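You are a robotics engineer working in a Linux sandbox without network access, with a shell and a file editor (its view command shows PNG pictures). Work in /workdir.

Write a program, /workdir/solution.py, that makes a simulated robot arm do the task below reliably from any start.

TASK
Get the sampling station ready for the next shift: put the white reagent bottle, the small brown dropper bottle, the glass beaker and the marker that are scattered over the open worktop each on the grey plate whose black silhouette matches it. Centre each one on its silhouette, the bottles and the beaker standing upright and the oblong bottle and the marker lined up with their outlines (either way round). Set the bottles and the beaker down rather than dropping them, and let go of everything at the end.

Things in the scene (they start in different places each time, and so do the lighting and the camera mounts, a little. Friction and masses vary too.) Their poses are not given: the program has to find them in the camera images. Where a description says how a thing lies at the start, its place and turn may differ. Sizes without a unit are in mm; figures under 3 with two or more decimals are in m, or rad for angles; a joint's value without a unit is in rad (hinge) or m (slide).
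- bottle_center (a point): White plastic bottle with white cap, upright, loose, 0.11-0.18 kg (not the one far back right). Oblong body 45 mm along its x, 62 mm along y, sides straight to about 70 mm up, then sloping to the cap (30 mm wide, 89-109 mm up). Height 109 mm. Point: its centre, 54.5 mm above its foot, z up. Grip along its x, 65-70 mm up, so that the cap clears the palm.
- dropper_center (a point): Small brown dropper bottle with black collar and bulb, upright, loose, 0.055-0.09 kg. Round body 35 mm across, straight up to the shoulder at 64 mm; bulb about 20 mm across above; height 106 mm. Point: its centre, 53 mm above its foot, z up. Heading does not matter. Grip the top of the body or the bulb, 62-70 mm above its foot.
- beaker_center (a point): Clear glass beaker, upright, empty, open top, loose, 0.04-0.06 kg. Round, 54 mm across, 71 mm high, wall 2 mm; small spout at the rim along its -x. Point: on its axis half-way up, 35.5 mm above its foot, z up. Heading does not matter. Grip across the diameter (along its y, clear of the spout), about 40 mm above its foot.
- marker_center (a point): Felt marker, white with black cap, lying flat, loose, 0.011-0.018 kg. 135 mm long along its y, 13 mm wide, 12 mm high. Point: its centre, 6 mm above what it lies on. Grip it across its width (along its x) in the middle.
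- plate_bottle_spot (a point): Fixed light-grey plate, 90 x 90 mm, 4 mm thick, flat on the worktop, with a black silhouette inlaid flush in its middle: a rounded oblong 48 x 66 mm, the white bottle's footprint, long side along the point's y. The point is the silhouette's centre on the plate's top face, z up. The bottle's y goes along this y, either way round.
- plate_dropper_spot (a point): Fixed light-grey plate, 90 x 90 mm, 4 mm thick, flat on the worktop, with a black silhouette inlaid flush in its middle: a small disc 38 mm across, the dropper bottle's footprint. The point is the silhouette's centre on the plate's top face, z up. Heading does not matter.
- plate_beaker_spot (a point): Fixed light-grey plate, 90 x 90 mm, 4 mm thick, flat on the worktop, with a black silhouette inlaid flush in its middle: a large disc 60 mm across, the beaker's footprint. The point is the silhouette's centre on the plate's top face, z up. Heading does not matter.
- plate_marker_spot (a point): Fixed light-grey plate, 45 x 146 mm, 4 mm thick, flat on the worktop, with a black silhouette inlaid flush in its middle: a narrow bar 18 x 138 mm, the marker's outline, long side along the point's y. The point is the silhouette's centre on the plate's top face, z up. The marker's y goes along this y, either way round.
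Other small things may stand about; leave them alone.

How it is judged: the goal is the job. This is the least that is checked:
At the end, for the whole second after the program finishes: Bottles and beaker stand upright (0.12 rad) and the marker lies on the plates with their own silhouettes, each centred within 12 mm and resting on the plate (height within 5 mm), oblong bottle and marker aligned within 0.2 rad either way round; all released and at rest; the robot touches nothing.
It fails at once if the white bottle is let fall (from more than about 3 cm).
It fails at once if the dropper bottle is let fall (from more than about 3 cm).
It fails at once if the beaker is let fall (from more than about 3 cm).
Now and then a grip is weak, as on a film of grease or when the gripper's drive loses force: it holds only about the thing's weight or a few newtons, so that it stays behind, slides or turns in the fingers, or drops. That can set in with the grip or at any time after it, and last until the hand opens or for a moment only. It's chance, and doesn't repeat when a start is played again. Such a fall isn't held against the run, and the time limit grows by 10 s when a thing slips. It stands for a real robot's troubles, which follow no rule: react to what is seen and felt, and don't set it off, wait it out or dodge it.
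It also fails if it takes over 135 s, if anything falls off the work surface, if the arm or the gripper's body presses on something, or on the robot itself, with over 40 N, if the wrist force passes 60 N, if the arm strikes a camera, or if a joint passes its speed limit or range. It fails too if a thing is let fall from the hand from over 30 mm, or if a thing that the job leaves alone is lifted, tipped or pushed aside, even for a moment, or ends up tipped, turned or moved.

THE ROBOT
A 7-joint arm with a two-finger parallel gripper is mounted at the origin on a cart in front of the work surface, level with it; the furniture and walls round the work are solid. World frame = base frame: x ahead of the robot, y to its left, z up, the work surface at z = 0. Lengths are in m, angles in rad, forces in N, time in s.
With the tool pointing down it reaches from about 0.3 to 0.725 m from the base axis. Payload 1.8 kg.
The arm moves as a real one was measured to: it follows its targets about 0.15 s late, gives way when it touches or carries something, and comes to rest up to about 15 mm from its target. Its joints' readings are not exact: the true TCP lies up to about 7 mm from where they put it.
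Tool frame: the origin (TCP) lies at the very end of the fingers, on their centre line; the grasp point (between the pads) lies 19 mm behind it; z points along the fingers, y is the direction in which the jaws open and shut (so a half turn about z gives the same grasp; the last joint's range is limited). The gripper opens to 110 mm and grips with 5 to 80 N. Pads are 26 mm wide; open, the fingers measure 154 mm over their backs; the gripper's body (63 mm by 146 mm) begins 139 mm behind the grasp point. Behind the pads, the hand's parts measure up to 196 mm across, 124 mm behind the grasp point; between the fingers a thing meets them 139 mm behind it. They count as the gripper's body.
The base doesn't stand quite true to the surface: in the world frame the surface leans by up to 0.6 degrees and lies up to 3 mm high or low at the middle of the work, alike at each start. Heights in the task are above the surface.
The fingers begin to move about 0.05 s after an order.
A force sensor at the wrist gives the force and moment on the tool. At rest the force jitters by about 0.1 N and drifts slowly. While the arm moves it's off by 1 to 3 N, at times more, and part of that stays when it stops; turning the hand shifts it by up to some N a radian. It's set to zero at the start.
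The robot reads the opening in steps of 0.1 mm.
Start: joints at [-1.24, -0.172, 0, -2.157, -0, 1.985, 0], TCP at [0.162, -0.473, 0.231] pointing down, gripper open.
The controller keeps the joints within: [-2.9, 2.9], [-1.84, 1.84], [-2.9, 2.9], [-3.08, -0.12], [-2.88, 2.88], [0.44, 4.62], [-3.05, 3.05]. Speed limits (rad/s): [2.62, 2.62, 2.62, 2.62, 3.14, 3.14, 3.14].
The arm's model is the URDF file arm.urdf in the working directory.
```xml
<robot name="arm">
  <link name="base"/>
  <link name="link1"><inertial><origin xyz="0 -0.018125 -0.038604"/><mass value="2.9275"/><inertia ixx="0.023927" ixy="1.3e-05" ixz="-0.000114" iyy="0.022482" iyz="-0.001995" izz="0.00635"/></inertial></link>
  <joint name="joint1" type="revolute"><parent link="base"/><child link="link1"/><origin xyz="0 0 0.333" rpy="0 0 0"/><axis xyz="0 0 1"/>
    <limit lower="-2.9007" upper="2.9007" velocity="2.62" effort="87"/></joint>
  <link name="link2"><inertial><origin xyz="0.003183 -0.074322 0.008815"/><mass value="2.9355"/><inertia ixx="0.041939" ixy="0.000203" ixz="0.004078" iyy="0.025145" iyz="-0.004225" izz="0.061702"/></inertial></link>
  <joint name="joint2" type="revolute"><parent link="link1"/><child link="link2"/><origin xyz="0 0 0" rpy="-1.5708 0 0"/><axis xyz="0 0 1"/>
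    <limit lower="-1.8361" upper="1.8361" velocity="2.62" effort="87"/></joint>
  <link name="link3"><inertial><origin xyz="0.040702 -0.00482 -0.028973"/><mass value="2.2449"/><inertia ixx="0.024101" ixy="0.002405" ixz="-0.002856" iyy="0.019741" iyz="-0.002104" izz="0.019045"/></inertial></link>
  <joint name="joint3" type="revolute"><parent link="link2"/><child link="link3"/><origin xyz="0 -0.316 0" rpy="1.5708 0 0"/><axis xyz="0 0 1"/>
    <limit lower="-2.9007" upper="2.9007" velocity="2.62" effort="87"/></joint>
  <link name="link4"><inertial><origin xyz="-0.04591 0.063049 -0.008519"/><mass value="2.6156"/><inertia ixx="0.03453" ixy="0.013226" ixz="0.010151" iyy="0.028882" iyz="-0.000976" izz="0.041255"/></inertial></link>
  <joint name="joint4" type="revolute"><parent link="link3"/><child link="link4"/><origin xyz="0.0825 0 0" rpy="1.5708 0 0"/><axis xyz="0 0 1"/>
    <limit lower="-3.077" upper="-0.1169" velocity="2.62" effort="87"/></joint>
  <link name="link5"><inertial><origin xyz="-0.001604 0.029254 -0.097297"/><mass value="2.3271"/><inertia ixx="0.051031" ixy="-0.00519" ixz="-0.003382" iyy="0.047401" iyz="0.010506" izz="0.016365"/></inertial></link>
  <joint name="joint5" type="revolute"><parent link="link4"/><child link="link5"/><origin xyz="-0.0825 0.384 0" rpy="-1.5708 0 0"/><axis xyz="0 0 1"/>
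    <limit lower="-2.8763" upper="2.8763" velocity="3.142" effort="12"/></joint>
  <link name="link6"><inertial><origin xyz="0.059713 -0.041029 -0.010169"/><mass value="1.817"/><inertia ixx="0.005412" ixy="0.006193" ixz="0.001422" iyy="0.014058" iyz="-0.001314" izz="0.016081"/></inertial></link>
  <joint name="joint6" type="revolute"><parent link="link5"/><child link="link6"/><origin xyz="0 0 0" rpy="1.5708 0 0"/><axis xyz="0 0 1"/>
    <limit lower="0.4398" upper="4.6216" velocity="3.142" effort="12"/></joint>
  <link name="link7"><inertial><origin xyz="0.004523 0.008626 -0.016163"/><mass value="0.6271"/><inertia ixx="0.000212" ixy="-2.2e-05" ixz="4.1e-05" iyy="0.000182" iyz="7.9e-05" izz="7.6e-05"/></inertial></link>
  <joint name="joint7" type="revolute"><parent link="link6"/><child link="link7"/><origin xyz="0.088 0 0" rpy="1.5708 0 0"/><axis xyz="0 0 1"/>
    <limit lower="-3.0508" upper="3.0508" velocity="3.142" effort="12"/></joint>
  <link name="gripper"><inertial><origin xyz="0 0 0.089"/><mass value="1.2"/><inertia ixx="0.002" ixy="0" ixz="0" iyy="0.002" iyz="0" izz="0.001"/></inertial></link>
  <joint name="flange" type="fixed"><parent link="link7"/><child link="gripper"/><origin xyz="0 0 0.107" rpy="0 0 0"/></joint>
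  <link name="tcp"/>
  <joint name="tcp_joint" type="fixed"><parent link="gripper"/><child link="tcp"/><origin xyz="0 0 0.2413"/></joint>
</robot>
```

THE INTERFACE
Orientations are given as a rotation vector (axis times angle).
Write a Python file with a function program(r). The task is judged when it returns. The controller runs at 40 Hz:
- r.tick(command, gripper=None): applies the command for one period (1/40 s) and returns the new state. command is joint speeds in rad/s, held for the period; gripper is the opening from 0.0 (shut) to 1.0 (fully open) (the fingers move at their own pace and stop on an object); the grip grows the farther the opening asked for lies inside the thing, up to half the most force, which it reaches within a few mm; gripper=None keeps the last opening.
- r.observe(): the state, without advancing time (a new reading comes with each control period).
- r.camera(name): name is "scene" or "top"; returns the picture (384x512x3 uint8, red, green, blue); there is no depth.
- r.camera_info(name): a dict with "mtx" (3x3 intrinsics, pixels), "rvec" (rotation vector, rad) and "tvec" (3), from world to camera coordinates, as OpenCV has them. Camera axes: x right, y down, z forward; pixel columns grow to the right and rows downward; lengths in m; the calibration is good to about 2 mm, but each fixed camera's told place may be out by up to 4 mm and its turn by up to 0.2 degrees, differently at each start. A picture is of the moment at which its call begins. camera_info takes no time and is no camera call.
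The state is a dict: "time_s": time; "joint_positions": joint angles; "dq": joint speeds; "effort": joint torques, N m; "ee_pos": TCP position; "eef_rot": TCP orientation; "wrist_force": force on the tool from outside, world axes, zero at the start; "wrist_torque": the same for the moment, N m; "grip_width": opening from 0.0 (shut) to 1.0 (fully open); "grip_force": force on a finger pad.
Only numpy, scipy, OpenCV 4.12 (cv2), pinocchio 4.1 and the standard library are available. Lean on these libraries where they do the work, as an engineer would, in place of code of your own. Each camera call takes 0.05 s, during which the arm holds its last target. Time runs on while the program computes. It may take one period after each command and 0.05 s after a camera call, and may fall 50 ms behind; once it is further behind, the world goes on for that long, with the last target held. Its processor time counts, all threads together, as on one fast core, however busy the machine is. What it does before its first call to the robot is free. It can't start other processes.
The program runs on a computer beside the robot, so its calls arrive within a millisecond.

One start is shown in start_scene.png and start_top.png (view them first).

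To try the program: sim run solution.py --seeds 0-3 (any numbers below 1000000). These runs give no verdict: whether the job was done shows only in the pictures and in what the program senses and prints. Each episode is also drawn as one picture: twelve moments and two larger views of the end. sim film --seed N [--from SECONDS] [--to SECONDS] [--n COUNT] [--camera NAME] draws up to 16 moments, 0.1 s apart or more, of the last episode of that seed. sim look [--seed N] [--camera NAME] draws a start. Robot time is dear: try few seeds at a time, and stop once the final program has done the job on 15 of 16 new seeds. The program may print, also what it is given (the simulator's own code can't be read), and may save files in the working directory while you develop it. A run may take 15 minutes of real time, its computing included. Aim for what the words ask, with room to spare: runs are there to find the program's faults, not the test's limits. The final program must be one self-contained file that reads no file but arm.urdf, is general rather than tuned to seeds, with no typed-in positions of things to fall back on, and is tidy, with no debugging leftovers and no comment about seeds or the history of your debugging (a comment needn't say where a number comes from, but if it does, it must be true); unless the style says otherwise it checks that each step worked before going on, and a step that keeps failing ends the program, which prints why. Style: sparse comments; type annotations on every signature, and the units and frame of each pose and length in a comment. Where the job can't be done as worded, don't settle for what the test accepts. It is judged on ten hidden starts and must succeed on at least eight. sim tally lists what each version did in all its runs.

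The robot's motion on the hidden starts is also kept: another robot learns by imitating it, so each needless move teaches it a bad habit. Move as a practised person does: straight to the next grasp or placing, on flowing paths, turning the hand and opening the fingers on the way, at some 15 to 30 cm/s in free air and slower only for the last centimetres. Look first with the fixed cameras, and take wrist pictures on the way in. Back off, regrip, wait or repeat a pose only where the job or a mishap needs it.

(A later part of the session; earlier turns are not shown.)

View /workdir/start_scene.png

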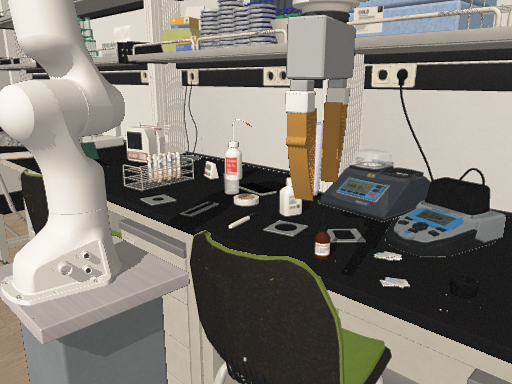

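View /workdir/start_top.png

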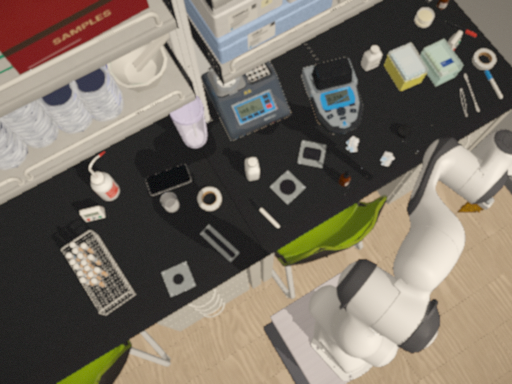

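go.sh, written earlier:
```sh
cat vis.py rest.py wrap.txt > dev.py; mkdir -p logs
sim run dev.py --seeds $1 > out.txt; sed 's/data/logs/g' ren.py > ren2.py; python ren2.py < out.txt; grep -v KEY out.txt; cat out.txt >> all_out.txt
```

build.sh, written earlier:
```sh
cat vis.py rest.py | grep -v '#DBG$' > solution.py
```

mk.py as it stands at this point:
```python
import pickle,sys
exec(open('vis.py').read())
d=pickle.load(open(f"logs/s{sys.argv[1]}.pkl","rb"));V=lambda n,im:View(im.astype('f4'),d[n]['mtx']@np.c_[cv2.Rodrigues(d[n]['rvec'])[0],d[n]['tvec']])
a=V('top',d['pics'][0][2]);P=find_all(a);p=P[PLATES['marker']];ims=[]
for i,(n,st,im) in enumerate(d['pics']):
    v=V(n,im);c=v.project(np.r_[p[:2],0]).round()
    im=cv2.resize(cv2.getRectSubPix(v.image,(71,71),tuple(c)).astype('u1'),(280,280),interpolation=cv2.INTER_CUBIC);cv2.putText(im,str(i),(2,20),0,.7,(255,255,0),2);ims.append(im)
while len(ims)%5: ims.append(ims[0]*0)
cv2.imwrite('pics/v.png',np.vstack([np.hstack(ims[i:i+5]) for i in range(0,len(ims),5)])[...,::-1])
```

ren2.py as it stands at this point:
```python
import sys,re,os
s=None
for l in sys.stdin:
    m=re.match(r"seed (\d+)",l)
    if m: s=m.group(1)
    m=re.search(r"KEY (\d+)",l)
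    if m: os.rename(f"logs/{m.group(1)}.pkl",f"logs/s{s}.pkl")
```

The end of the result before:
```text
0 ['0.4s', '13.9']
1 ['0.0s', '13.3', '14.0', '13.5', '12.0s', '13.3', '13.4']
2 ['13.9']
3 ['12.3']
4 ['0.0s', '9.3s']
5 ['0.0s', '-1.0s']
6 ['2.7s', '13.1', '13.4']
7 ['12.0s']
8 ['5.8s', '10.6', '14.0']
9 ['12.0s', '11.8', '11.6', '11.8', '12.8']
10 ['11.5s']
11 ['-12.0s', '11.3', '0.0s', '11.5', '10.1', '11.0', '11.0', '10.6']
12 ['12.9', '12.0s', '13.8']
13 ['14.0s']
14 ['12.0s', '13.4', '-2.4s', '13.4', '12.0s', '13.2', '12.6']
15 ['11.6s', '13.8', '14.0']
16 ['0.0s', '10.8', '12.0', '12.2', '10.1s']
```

```bash
cd /workdir && bash build.sh && grep -n -e DBG -e seed solution.py; sim run solution.py --seeds 100-103
```

```text
seed 100: ran (30.86 s, 0.33 s of it while the program computed)
  peaks (forces smoothed over 0.04 s; joint_speed as a share of its limit): {'wrist_N': 9.68, 'joint_speed': 0.53}
  printed:
    All four things are on their plates.
seed 101: ran (32.33 s, 0.38 s of it while the program computed)
  peaks (forces smoothed over 0.04 s; joint_speed as a share of its limit): {'wrist_N': 8.14, 'joint_speed': 0.41}
  printed:
    All four things are on their plates.
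seed 102: ran (30.73 s, 0.33 s of it while the program computed)
  peaks (forces smoothed over 0.04 s; joint_speed as a share of its limit): {'wrist_N': 7.07, 'joint_speed': 0.57}
  printed:
    marker: the grip gave way; gripping it anew
    All four things are on their plates.
seed 103: ran (32.39 s, 0.42 s of it while the program computed)
  peaks (forces smoothed over 0.04 s; joint_speed as a share of its limit): {'wrist_N': 9.07, 'joint_speed': 0.38}
  printed:
    All four things are on their plates.
seed 100 drawn, picture: /workdir/pics/film_87_100.png
seed 101 drawn, picture: /workdir/pics/film_87_101.png
seed 102 drawn, picture: /workdir/pics/film_87_102.png
seed 103 drawn, picture: /workdir/pics/film_87_103.png
4 run
```

```bash
cd /workdir && cat > fin.py <<'E'
import cv2,sys,glob,numpy as np
rows=[]
for s in sys.argv[1:]:
    f=sorted(glob.glob(f'pics/film_*_{s}.png'),key=lambda x:int(x.split('_')[1]))[-1];im=cv2.imread(f)[675:]
    a=cv2.resize(im[130:370,130:500],None,fx=2,fy=2,interpolation=cv2.INTER_CUBIC);b=cv2.resize(im[140:380,720:1090],None,fx=2,fy=2,interpolation=cv2.INTER_CUBIC)
    r=(255*(np.hstack([a,b])/255)**.75).astype('u1');cv2.putText(r,s,(4,28),0,1,(0,255,255),2);rows.append(r)
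cv2.imwrite('pics/v.png',np.vstack(rows))
E
python fin.py 100 101 102 103
```

View /workdir/pics/v.png

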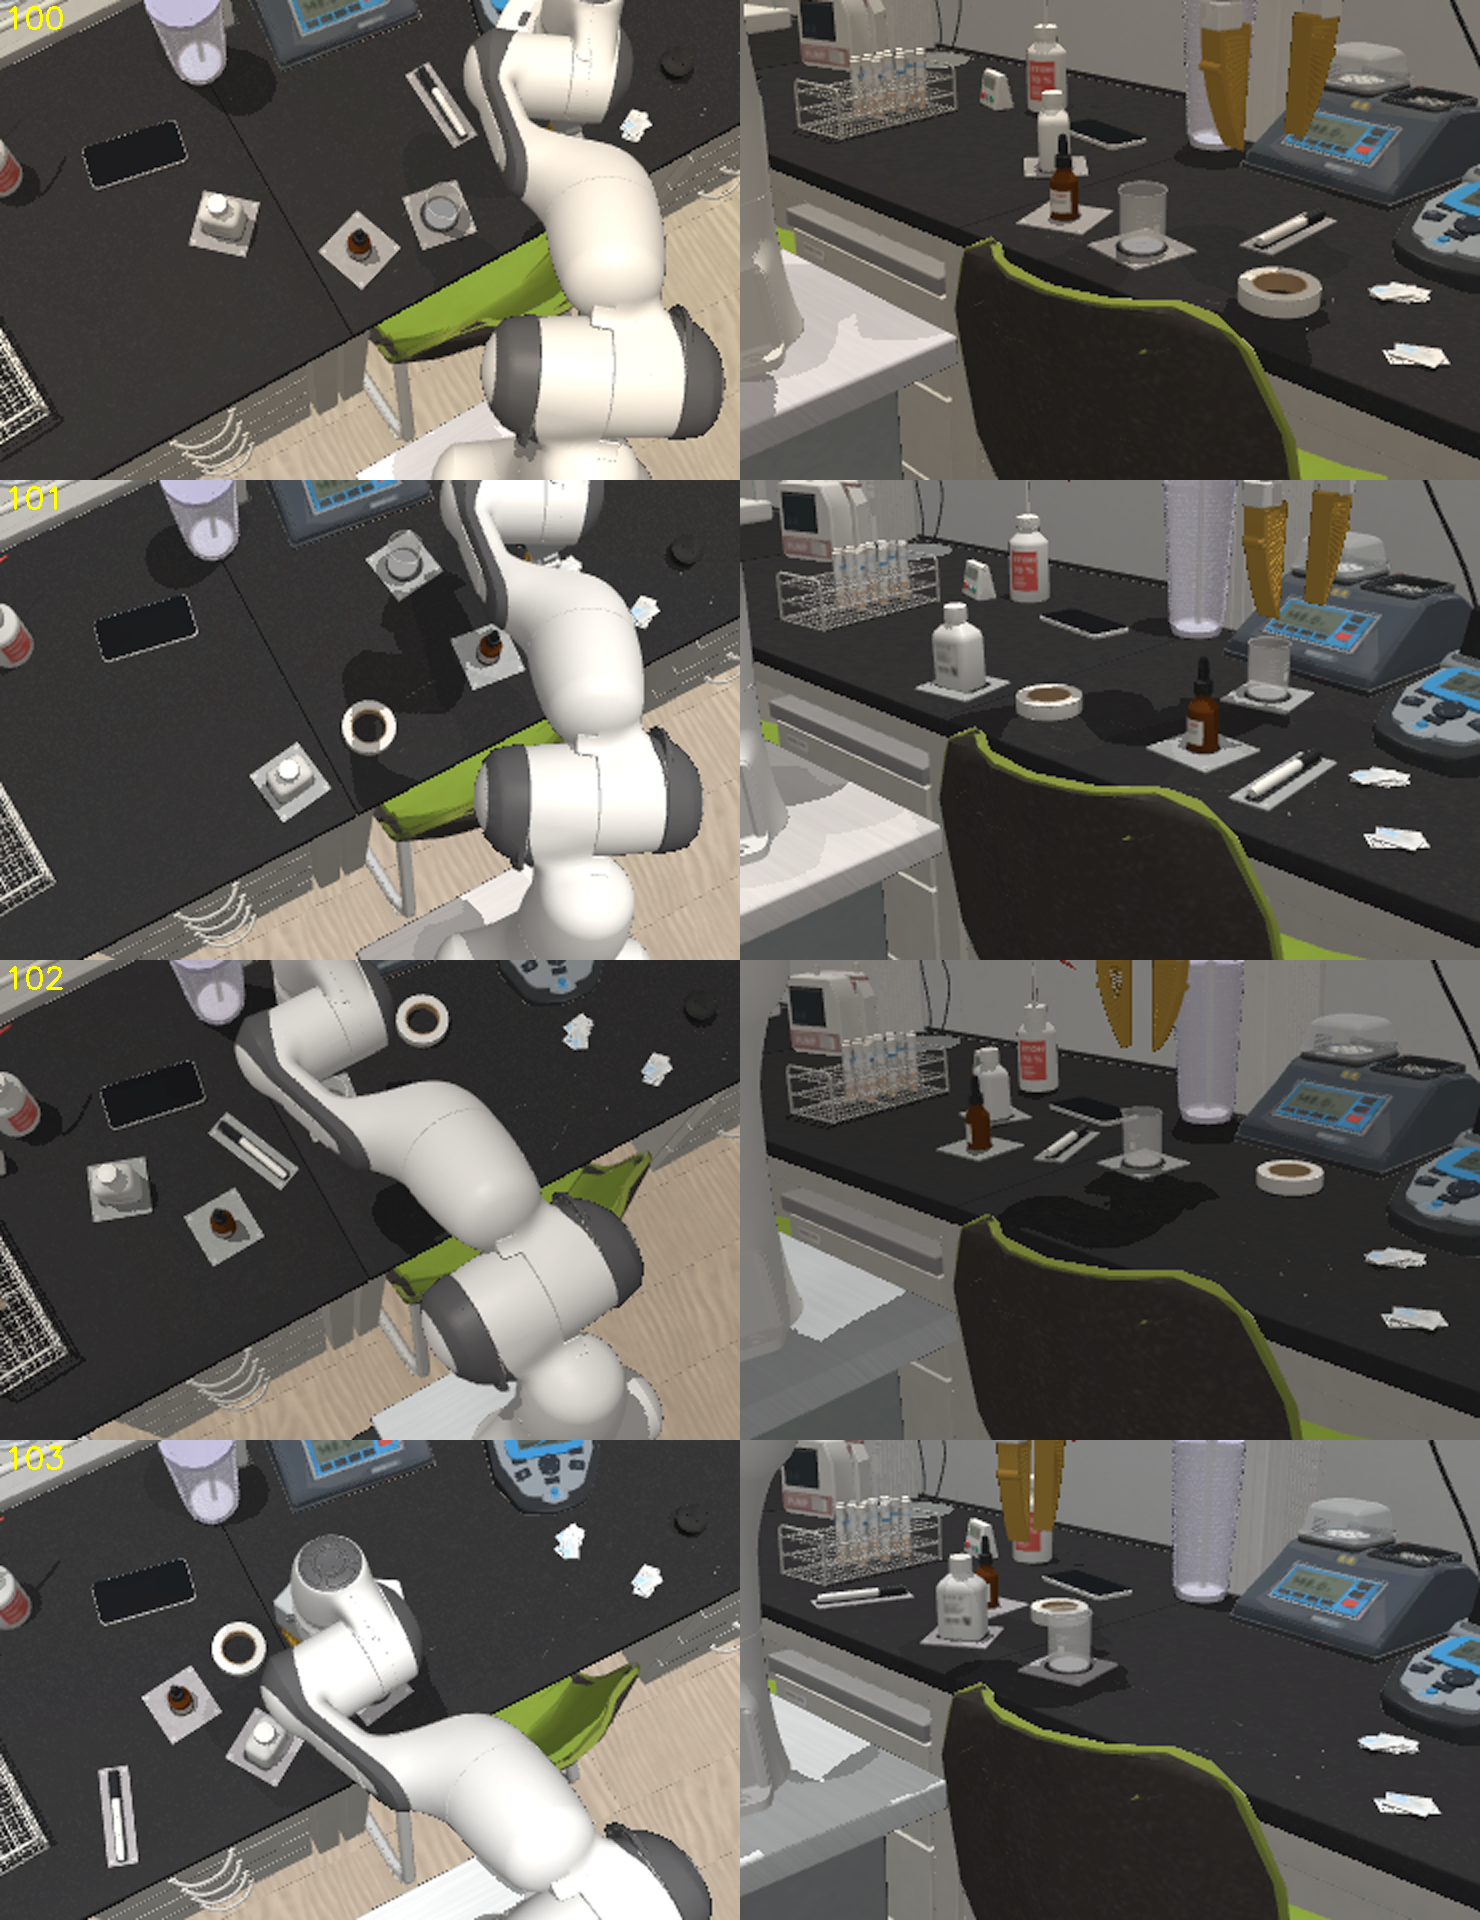

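```bash
cd /workdir && sim run solution.py --seeds 104-107 && python fin.py 104 105 106 107
```

View /workdir/pics/v.png

```text
seed 104: ran (29.31 s, 0.33 s of it while the program computed)
  peaks (forces smoothed over 0.04 s; joint_speed as a share of its limit): {'wrist_N': 11.49, 'joint_speed': 0.49}
  printed:
    All four things are on their plates.
seed 105: ran (27.29 s, 0.37 s of it while the program computed)
  peaks (forces smoothed over 0.04 s; joint_speed as a share of its limit): {'wrist_N': 10.39, 'joint_speed': 0.41}
  printed:
    All four things are on their plates.
seed 106: ran (28.82 s, 0.35 s of it while the program computed)
  peaks (forces smoothed over 0.04 s; joint_speed as a share of its limit): {'wrist_N': 11.14, 'joint_speed': 0.58}
  printed:
    All four things are on their plates.
seed 107: ran (30.12 s, 0.37 s of it while the program computed)
  peaks (forces smoothed over 0.04 s; joint_speed as a share of its limit): {'wrist_N': 8.02, 'joint_speed': 0.57}
  printed:
    bottle: the grip gave way; gripping it anew
    All four things are on their plates.
seed 104 drawn, picture: /workdir/pics/film_91_104.png
seed 105 drawn, picture: /workdir/pics/film_91_105.png
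seed 106 drawn, picture: /workdir/pics/film_91_106.png
seed 107 drawn, picture: /workdir/pics/film_91_107.png
4 run
```

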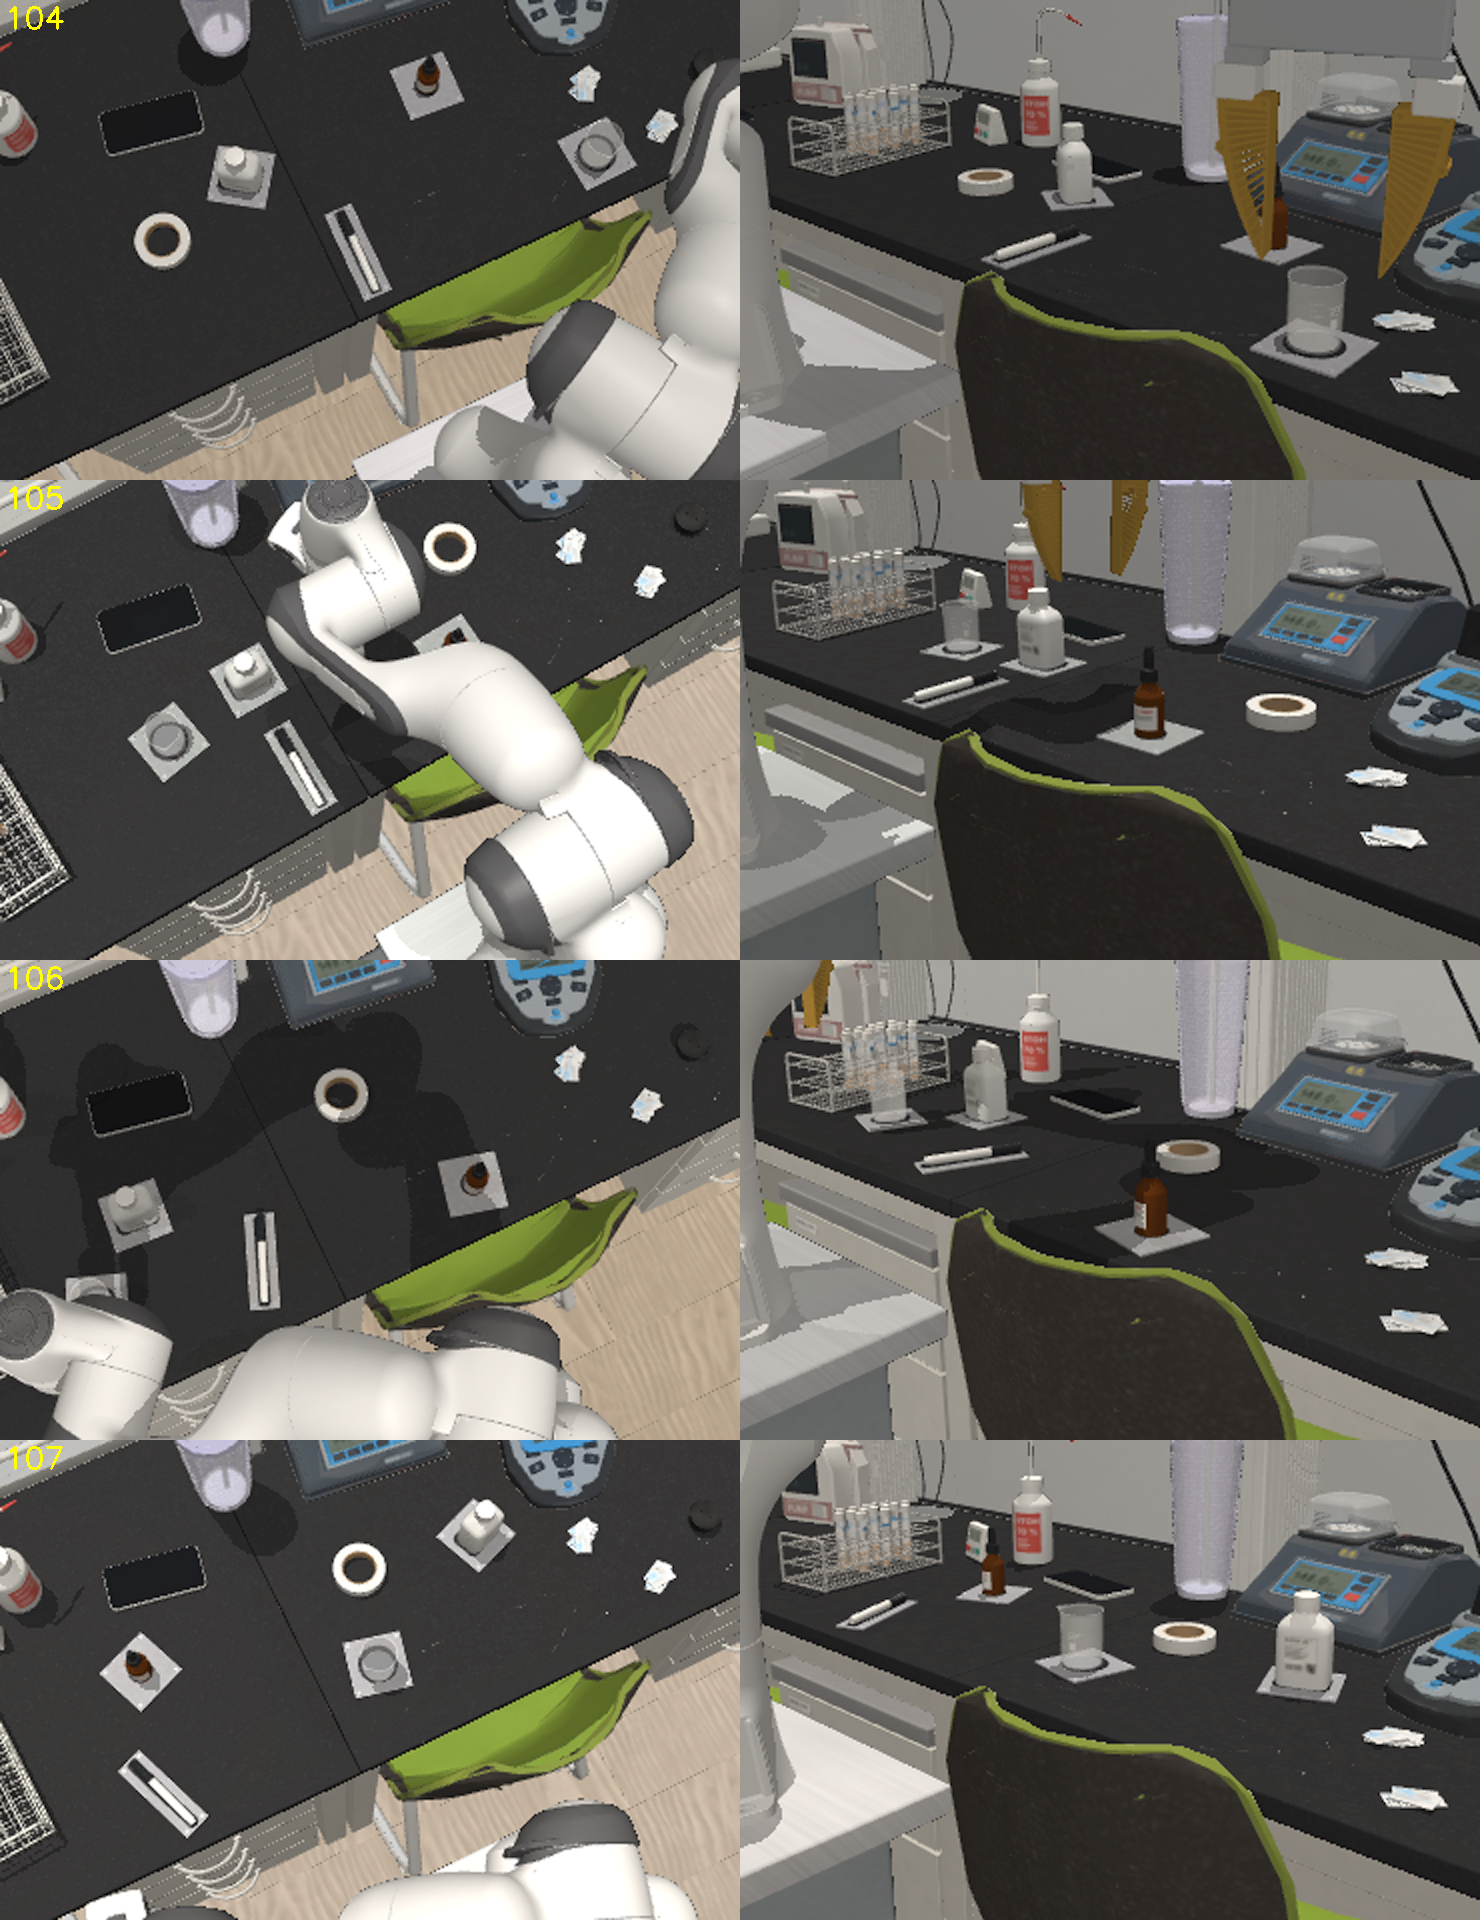

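```bash
cd /workdir && sim run solution.py --seeds 108-111 && python fin.py 108 109 110 111
```

View /workdir/pics/v.png

```text
seed 108: ran (31.72 s, 0.37 s of it while the program computed)
  peaks (forces smoothed over 0.04 s; joint_speed as a share of its limit): {'wrist_N': 8.06, 'joint_speed': 0.67}
  printed:
    marker: the grip gave way; gripping it anew
    All four things are on their plates.
seed 109: ran (34.73 s, 0.38 s of it while the program computed)
  peaks (forces smoothed over 0.04 s; joint_speed as a share of its limit): {'wrist_N': 9.68, 'joint_speed': 0.41}
  printed:
    dropper: the grip gave way; gripping it anew
    beaker: the grip gave way; gripping it anew
    All four things are on their plates.
seed 110: ran (37.37 s, 0.79 s of it while the program computed)
  peaks (forces smoothed over 0.04 s; joint_speed as a share of its limit): {'wrist_N': 9.36, 'joint_speed': 0.46}
  printed:
    All four things are on their plates.
seed 111: ran (35.24 s, 0.72 s of it while the program computed)
  peaks (forces smoothed over 0.04 s; joint_speed as a share of its limit): {'wrist_N': 10.15, 'joint_speed': 0.55}
  printed:
    All four things are on their plates.
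seed 108 drawn, picture: /workdir/pics/film_95_108.png
seed 109 drawn, picture: /workdir/pics/film_95_109.png
seed 110 drawn, picture: /workdir/pics/film_95_110.png
seed 111 drawn, picture: /workdir/pics/film_95_111.png
4 run
```

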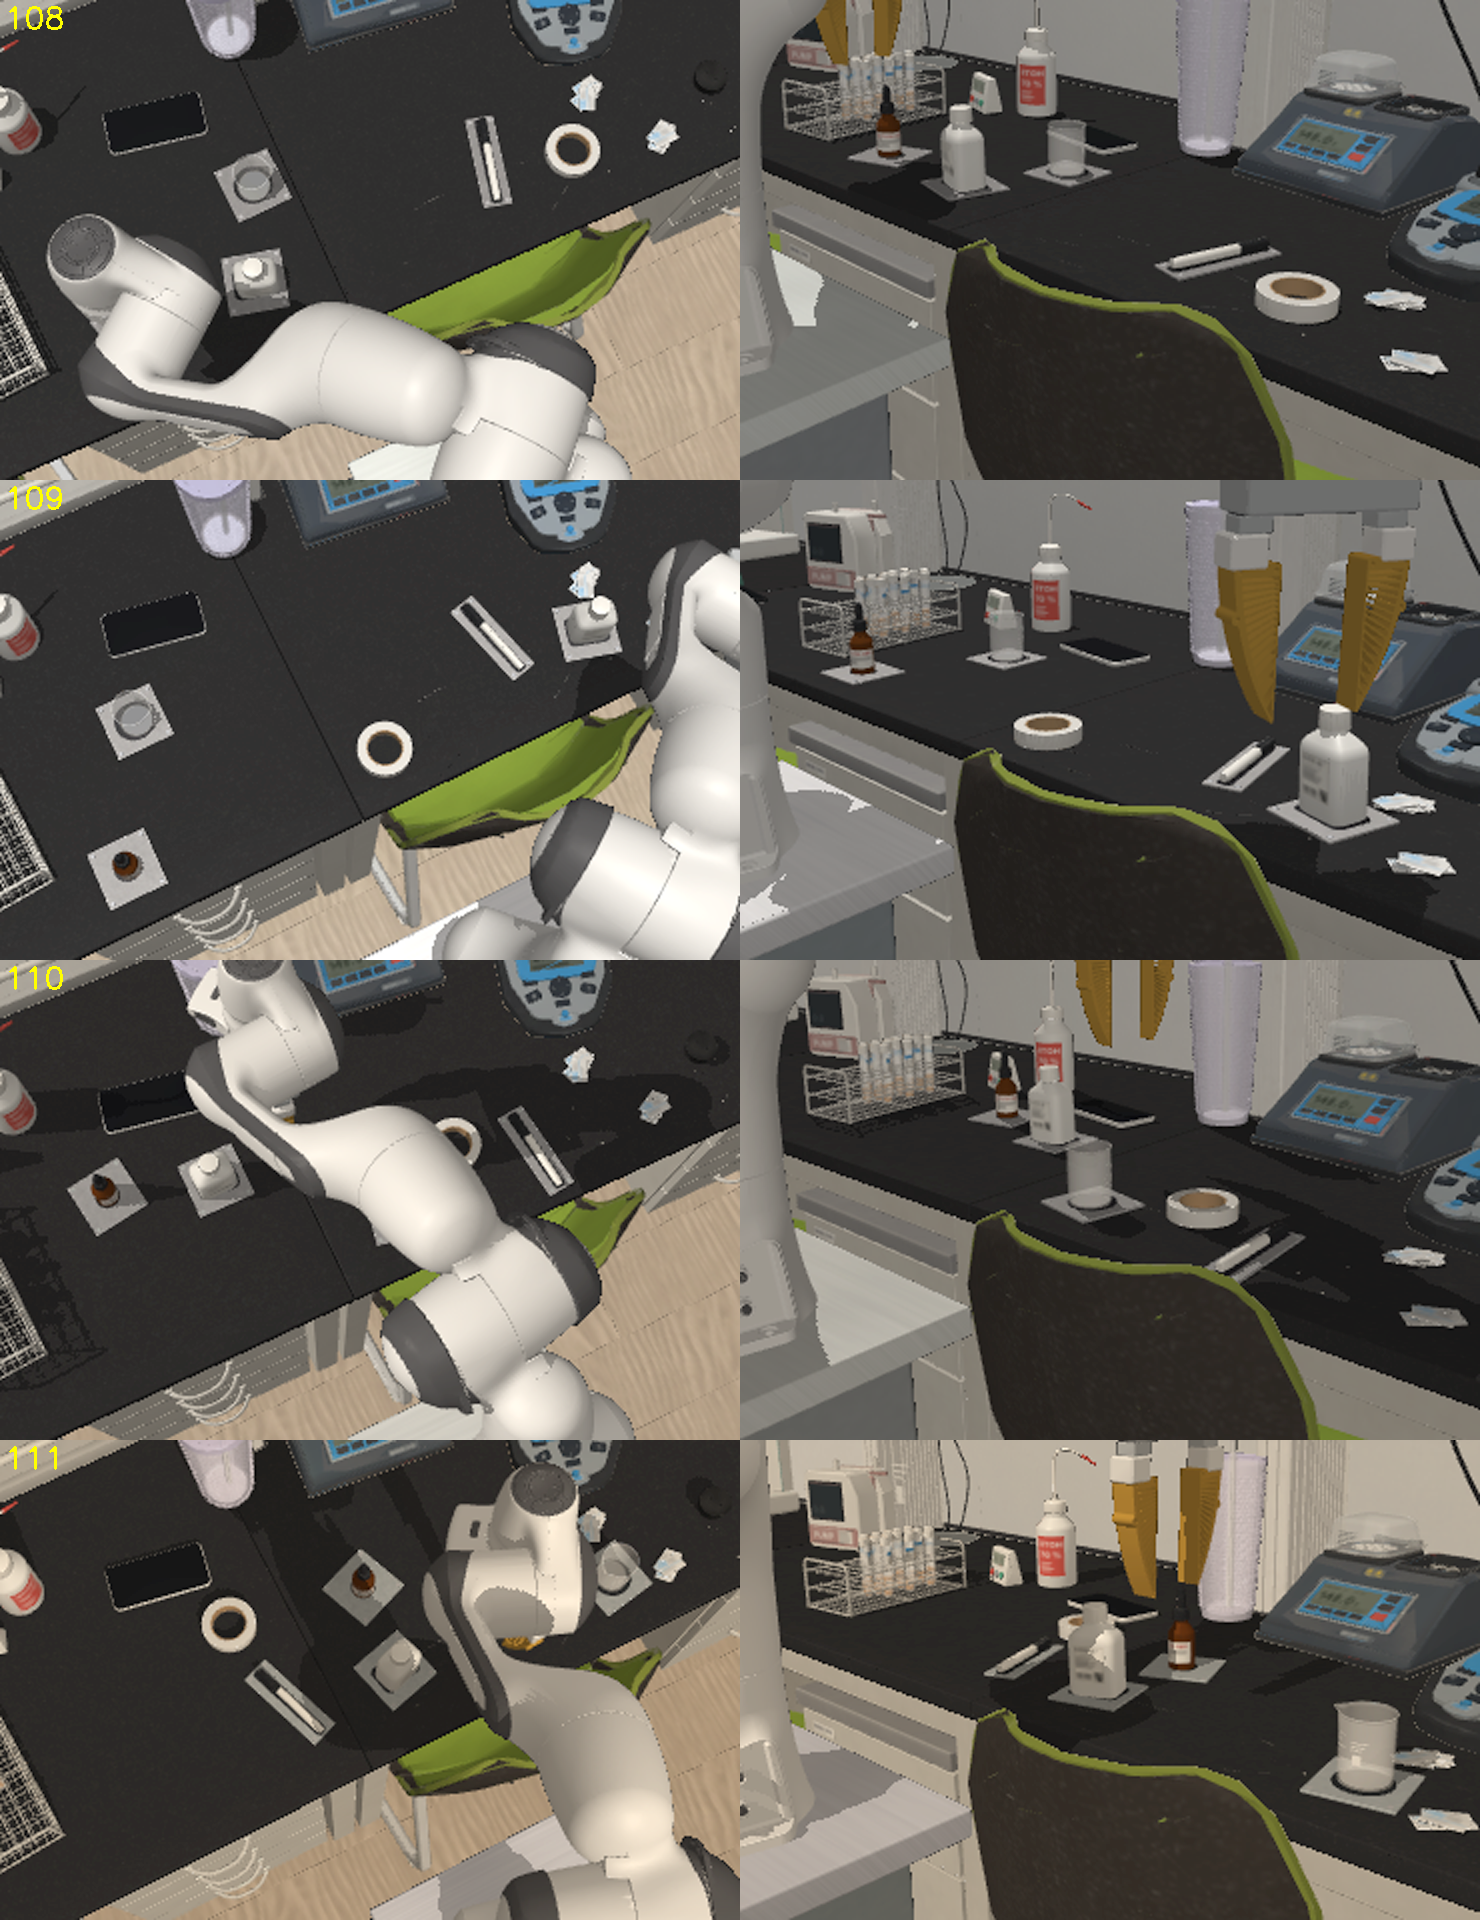

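```bash
cd /workdir && bash go.sh 110-111
```

View /workdir/pics/film_95_110.png

```text
seed 110: ran (37.28 s, 0.68 s of it while the program computed)
  peaks (forces smoothed over 0.04 s; joint_speed as a share of its limit): {'wrist_N': 7.68, 'joint_speed': 0.46}
  printed:
       offset [-8.3 -0.7]
       t 4.7 grip beaker w 50.5 f 40.0 at [479.9 181.8  19.4] [ 0.2  0.2 -1.6]
       offset [-8.3 -0.4]
       t 7.1 down beaker w 49.4 f 40.0 err [ 1.2  0.1 -2.3]
       offset [-9.2 -0.3]
       t 11.0 grip marker w 8.1 f 40.0 at [596.8 -43.2   6.5] [ 1.4 -0.2  0.5]
       offset [-8.3  0.5]
       t 13.7 down marker w 8.1 f 40.0 err [-0.2 -0.2 -0.1]
       offset [-8.9  1.4]
       check beaker [1.1 0. ] 0.016 -0.426 True
       t 16.9 grip dropper w 26.7 f 40.0 at [ 624.  -254.3   43.4] [ 0.2 -0.6  0.4]
       offset [-9.6 -1.4]
       t 20.5 down dropper w 26.7 f 40.0 err [ 0.3  0.3 -0.6]
       offset [-8.3 -1.6]
       check marker [-2.   1.1] 0.017 -0.01 True
       t 23.9 grip bottle w 41.2 f 39.9 at [454.7 366.2  45.5] [-0.4  0.5 -1.5]
       offset [-8.9 -1.5]
       t 26.1 down bottle w 41.2 f 39.9 err [-1.2 -1.1  1.2]
       check bottle [-8.1  3.4] 0.021 -0.127 False
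       check dropper [-0.3 -1.8] 0.062 -0.163 True
       relocate bottle [([0.565, 0.179, 3.024], 0.02, 179), ([0.565, 0.179, -0.119], 0.02, 179), ([0.56, 0.14, 1.367], 0.07, 330), ([0.554, 0.141, 1.33], 0.05, 380)]
       offset [-8.8 -0.9]
       t 32.3 grip bottle w 41.5 f 39.4 at [573.9 179.8  50.2] [ 0.4  0.1 -0.8]
       offset [-8.8 -1.1]
       t 33.9 down bottle w 41.5 f 39.4 err [-0.5 -0.   0.3]
       check bottle [-7.3  2.9] 0.019 -0.101 True
    All four things are on their plates.
seed 111: ran (35.4 s, 0.8 s of it while the program computed)
  peaks (forces smoothed over 0.04 s; joint_speed as a share of its limit): {'wrist_N': 10.02, 'joint_speed': 0.55}
  printed:
       offset [-3.3 -1.7]
       t 3.5 grip beaker w 53.4 f 40.0 at [ 410.  -167.    19.6] [ 0.7 -0.8 -1.4]
       offset [-3.9 -0.6]
       t 6.1 down beaker w 53.4 f 40.0 err [ 0.7 -0.5  1. ]
       offset [-4.6 -1.2]
       t 9.6 grip dropper w 29.7 f 40.0 at [ 635.5 -251.8   43.3] [ 0.4 -0.5  0.3]
       offset [-3.6 -2.6]
       t 11.8 down dropper w 29.7 f 40.0 err [-0.1  0.9 -1.1]
       offset [-2.8 -4.1]
       check dropper [-2.4  2.4] 0.096 -0.366 True
       check beaker [ 3.2 -2.9] 0.029 0.628 True
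       t 15.8 grip marker w 9.9 f 40.0 at [551.6 273.7   5.6] [0.  0.5 0.2]
       offset [-2.4 -3.6]
       t 17.9 down marker w 9.9 f 40.0 err [-0.1  0.6 -0.4]
       offset [-1.3 -4.6]
       t 21.2 grip bottle w 41.6 f 39.9 at [394.6 368.2  46.1] [-0.1  0.1 -0.9]
       offset [-3.2 -2.4]
       t 24.1 down bottle w 41.6 f 39.9 err [-1.6  0.3  0.7]
       check bottle [-9.   4.8] 0.008 -0.052 False
       check marker [-3.2 -1.4] 0.029 -0.013 True
       relocate bottle [([0.434, -0.035, 3.282], 0.02, 135), ([0.434, -0.035, 0.142], 0.02, 135), ([0.436, 0.001, 4.837], 0.05, 251), ([0.432, 0.002, 4.916], 0.02, 166)]
       offset [-2.8 -1.9]
       t 30.4 grip bottle w 42.5 f 39.2 at [437.4 -32.4  50. ] [ 0.6  0.7 -1. ]
       offset [-2.5 -2.4]
       t 31.9 down bottle w 42.5 f 39.4 err [0.  0.1 0.2]
       check bottle [-5.3 -0.1] 0.017 0.031 True
       check dropper [-2.   2.2] 0.088 -0.366 True
    All four things are on their plates.
seed 110 drawn, picture: /workdir/pics/film_97_110.png
seed 111 drawn, picture: /workdir/pics/film_97_111.png
2 run
```

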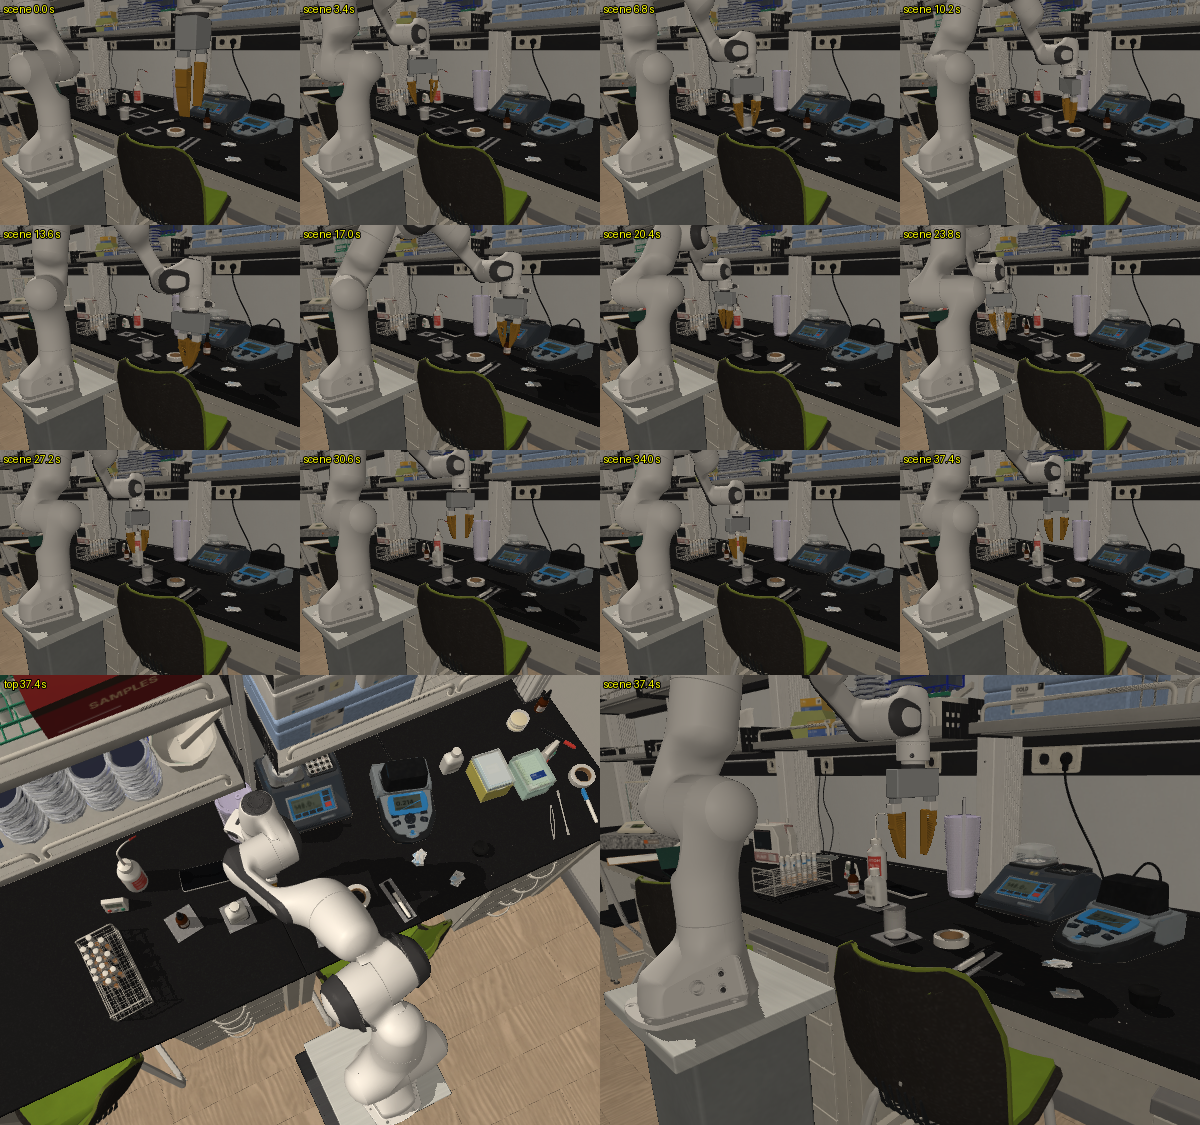

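```bash
cd /workdir && cat > bc.py <<'E'
import pickle,sys
exec(open('vis.py').read())
V=lambda n,im:View(im.astype('f4'),d[n]['mtx']@np.c_[cv2.Rodrigues(d[n]['rvec'])[0],d[n]['tvec']])
rows=[]
for s,k in ((110,10),(111,10)):
    d=pickle.load(open(f"logs/s{s}.pkl","rb"))
    a=V('top',d['pics'][0][2]);P=find_all(a);pl=P[PLATES['bottle']]
    bare=np.where(mask_of(a,[l for sh in SHAPES.values() for l in outlines(a,sh,P[sh])],2)[...,None],np.median(a.worktop_map().image,(0,1)),a.image)
    ims=[]
    def crop(v,p,dr=(),S=45):
        c=v.project(np.r_[p[:2],.04]).round();k=370/S
        im=cv2.resize(cv2.getRectSubPix(v.image,(S,S),tuple(c)).astype('u1'),(370,370),interpolation=cv2.INTER_CUBIC)
        for sh,q,z,col in dr:
            for l in outlines(v,sh,q,z)[::3 if sh is BOTTLE else 1]: cv2.polylines(im,[(((l-c+S//2+.5)*k-.5)*16).astype('i4')],True,col,1,cv2.LINE_AA,4)
        ims.append(im)
    crop(a,P[BOTTLE],[(BOTTLE,P[BOTTLE],0,(255,0,0))]);crop(a,pl,[(PLATES['bottle'],pl,0,(0,255,0))])
    v=V('top',d['pics'][k][2]);v.bare=bare;q=refine(v,BOTTLE,pl,.004)[0];print(q-pl)
    crop(v,pl);crop(v,pl,[(BOTTLE,pl,.004,(0,255,0)),(BOTTLE,q,.004,(255,0,0))])
    crop(V('scene',d['pics'][-2][2]),pl,[(BOTTLE,pl,.004,(0,255,0))],71)
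    rows.append(np.hstack(ims))
cv2.imwrite('pics/v.png',np.vstack(rows)[...,::-1])
E
python bc.py
```

View /workdir/pics/v.png

```text
[-0.00808692  0.0033593  -0.12673824]
[-0.00897537  0.0047676  -0.05172873]
```

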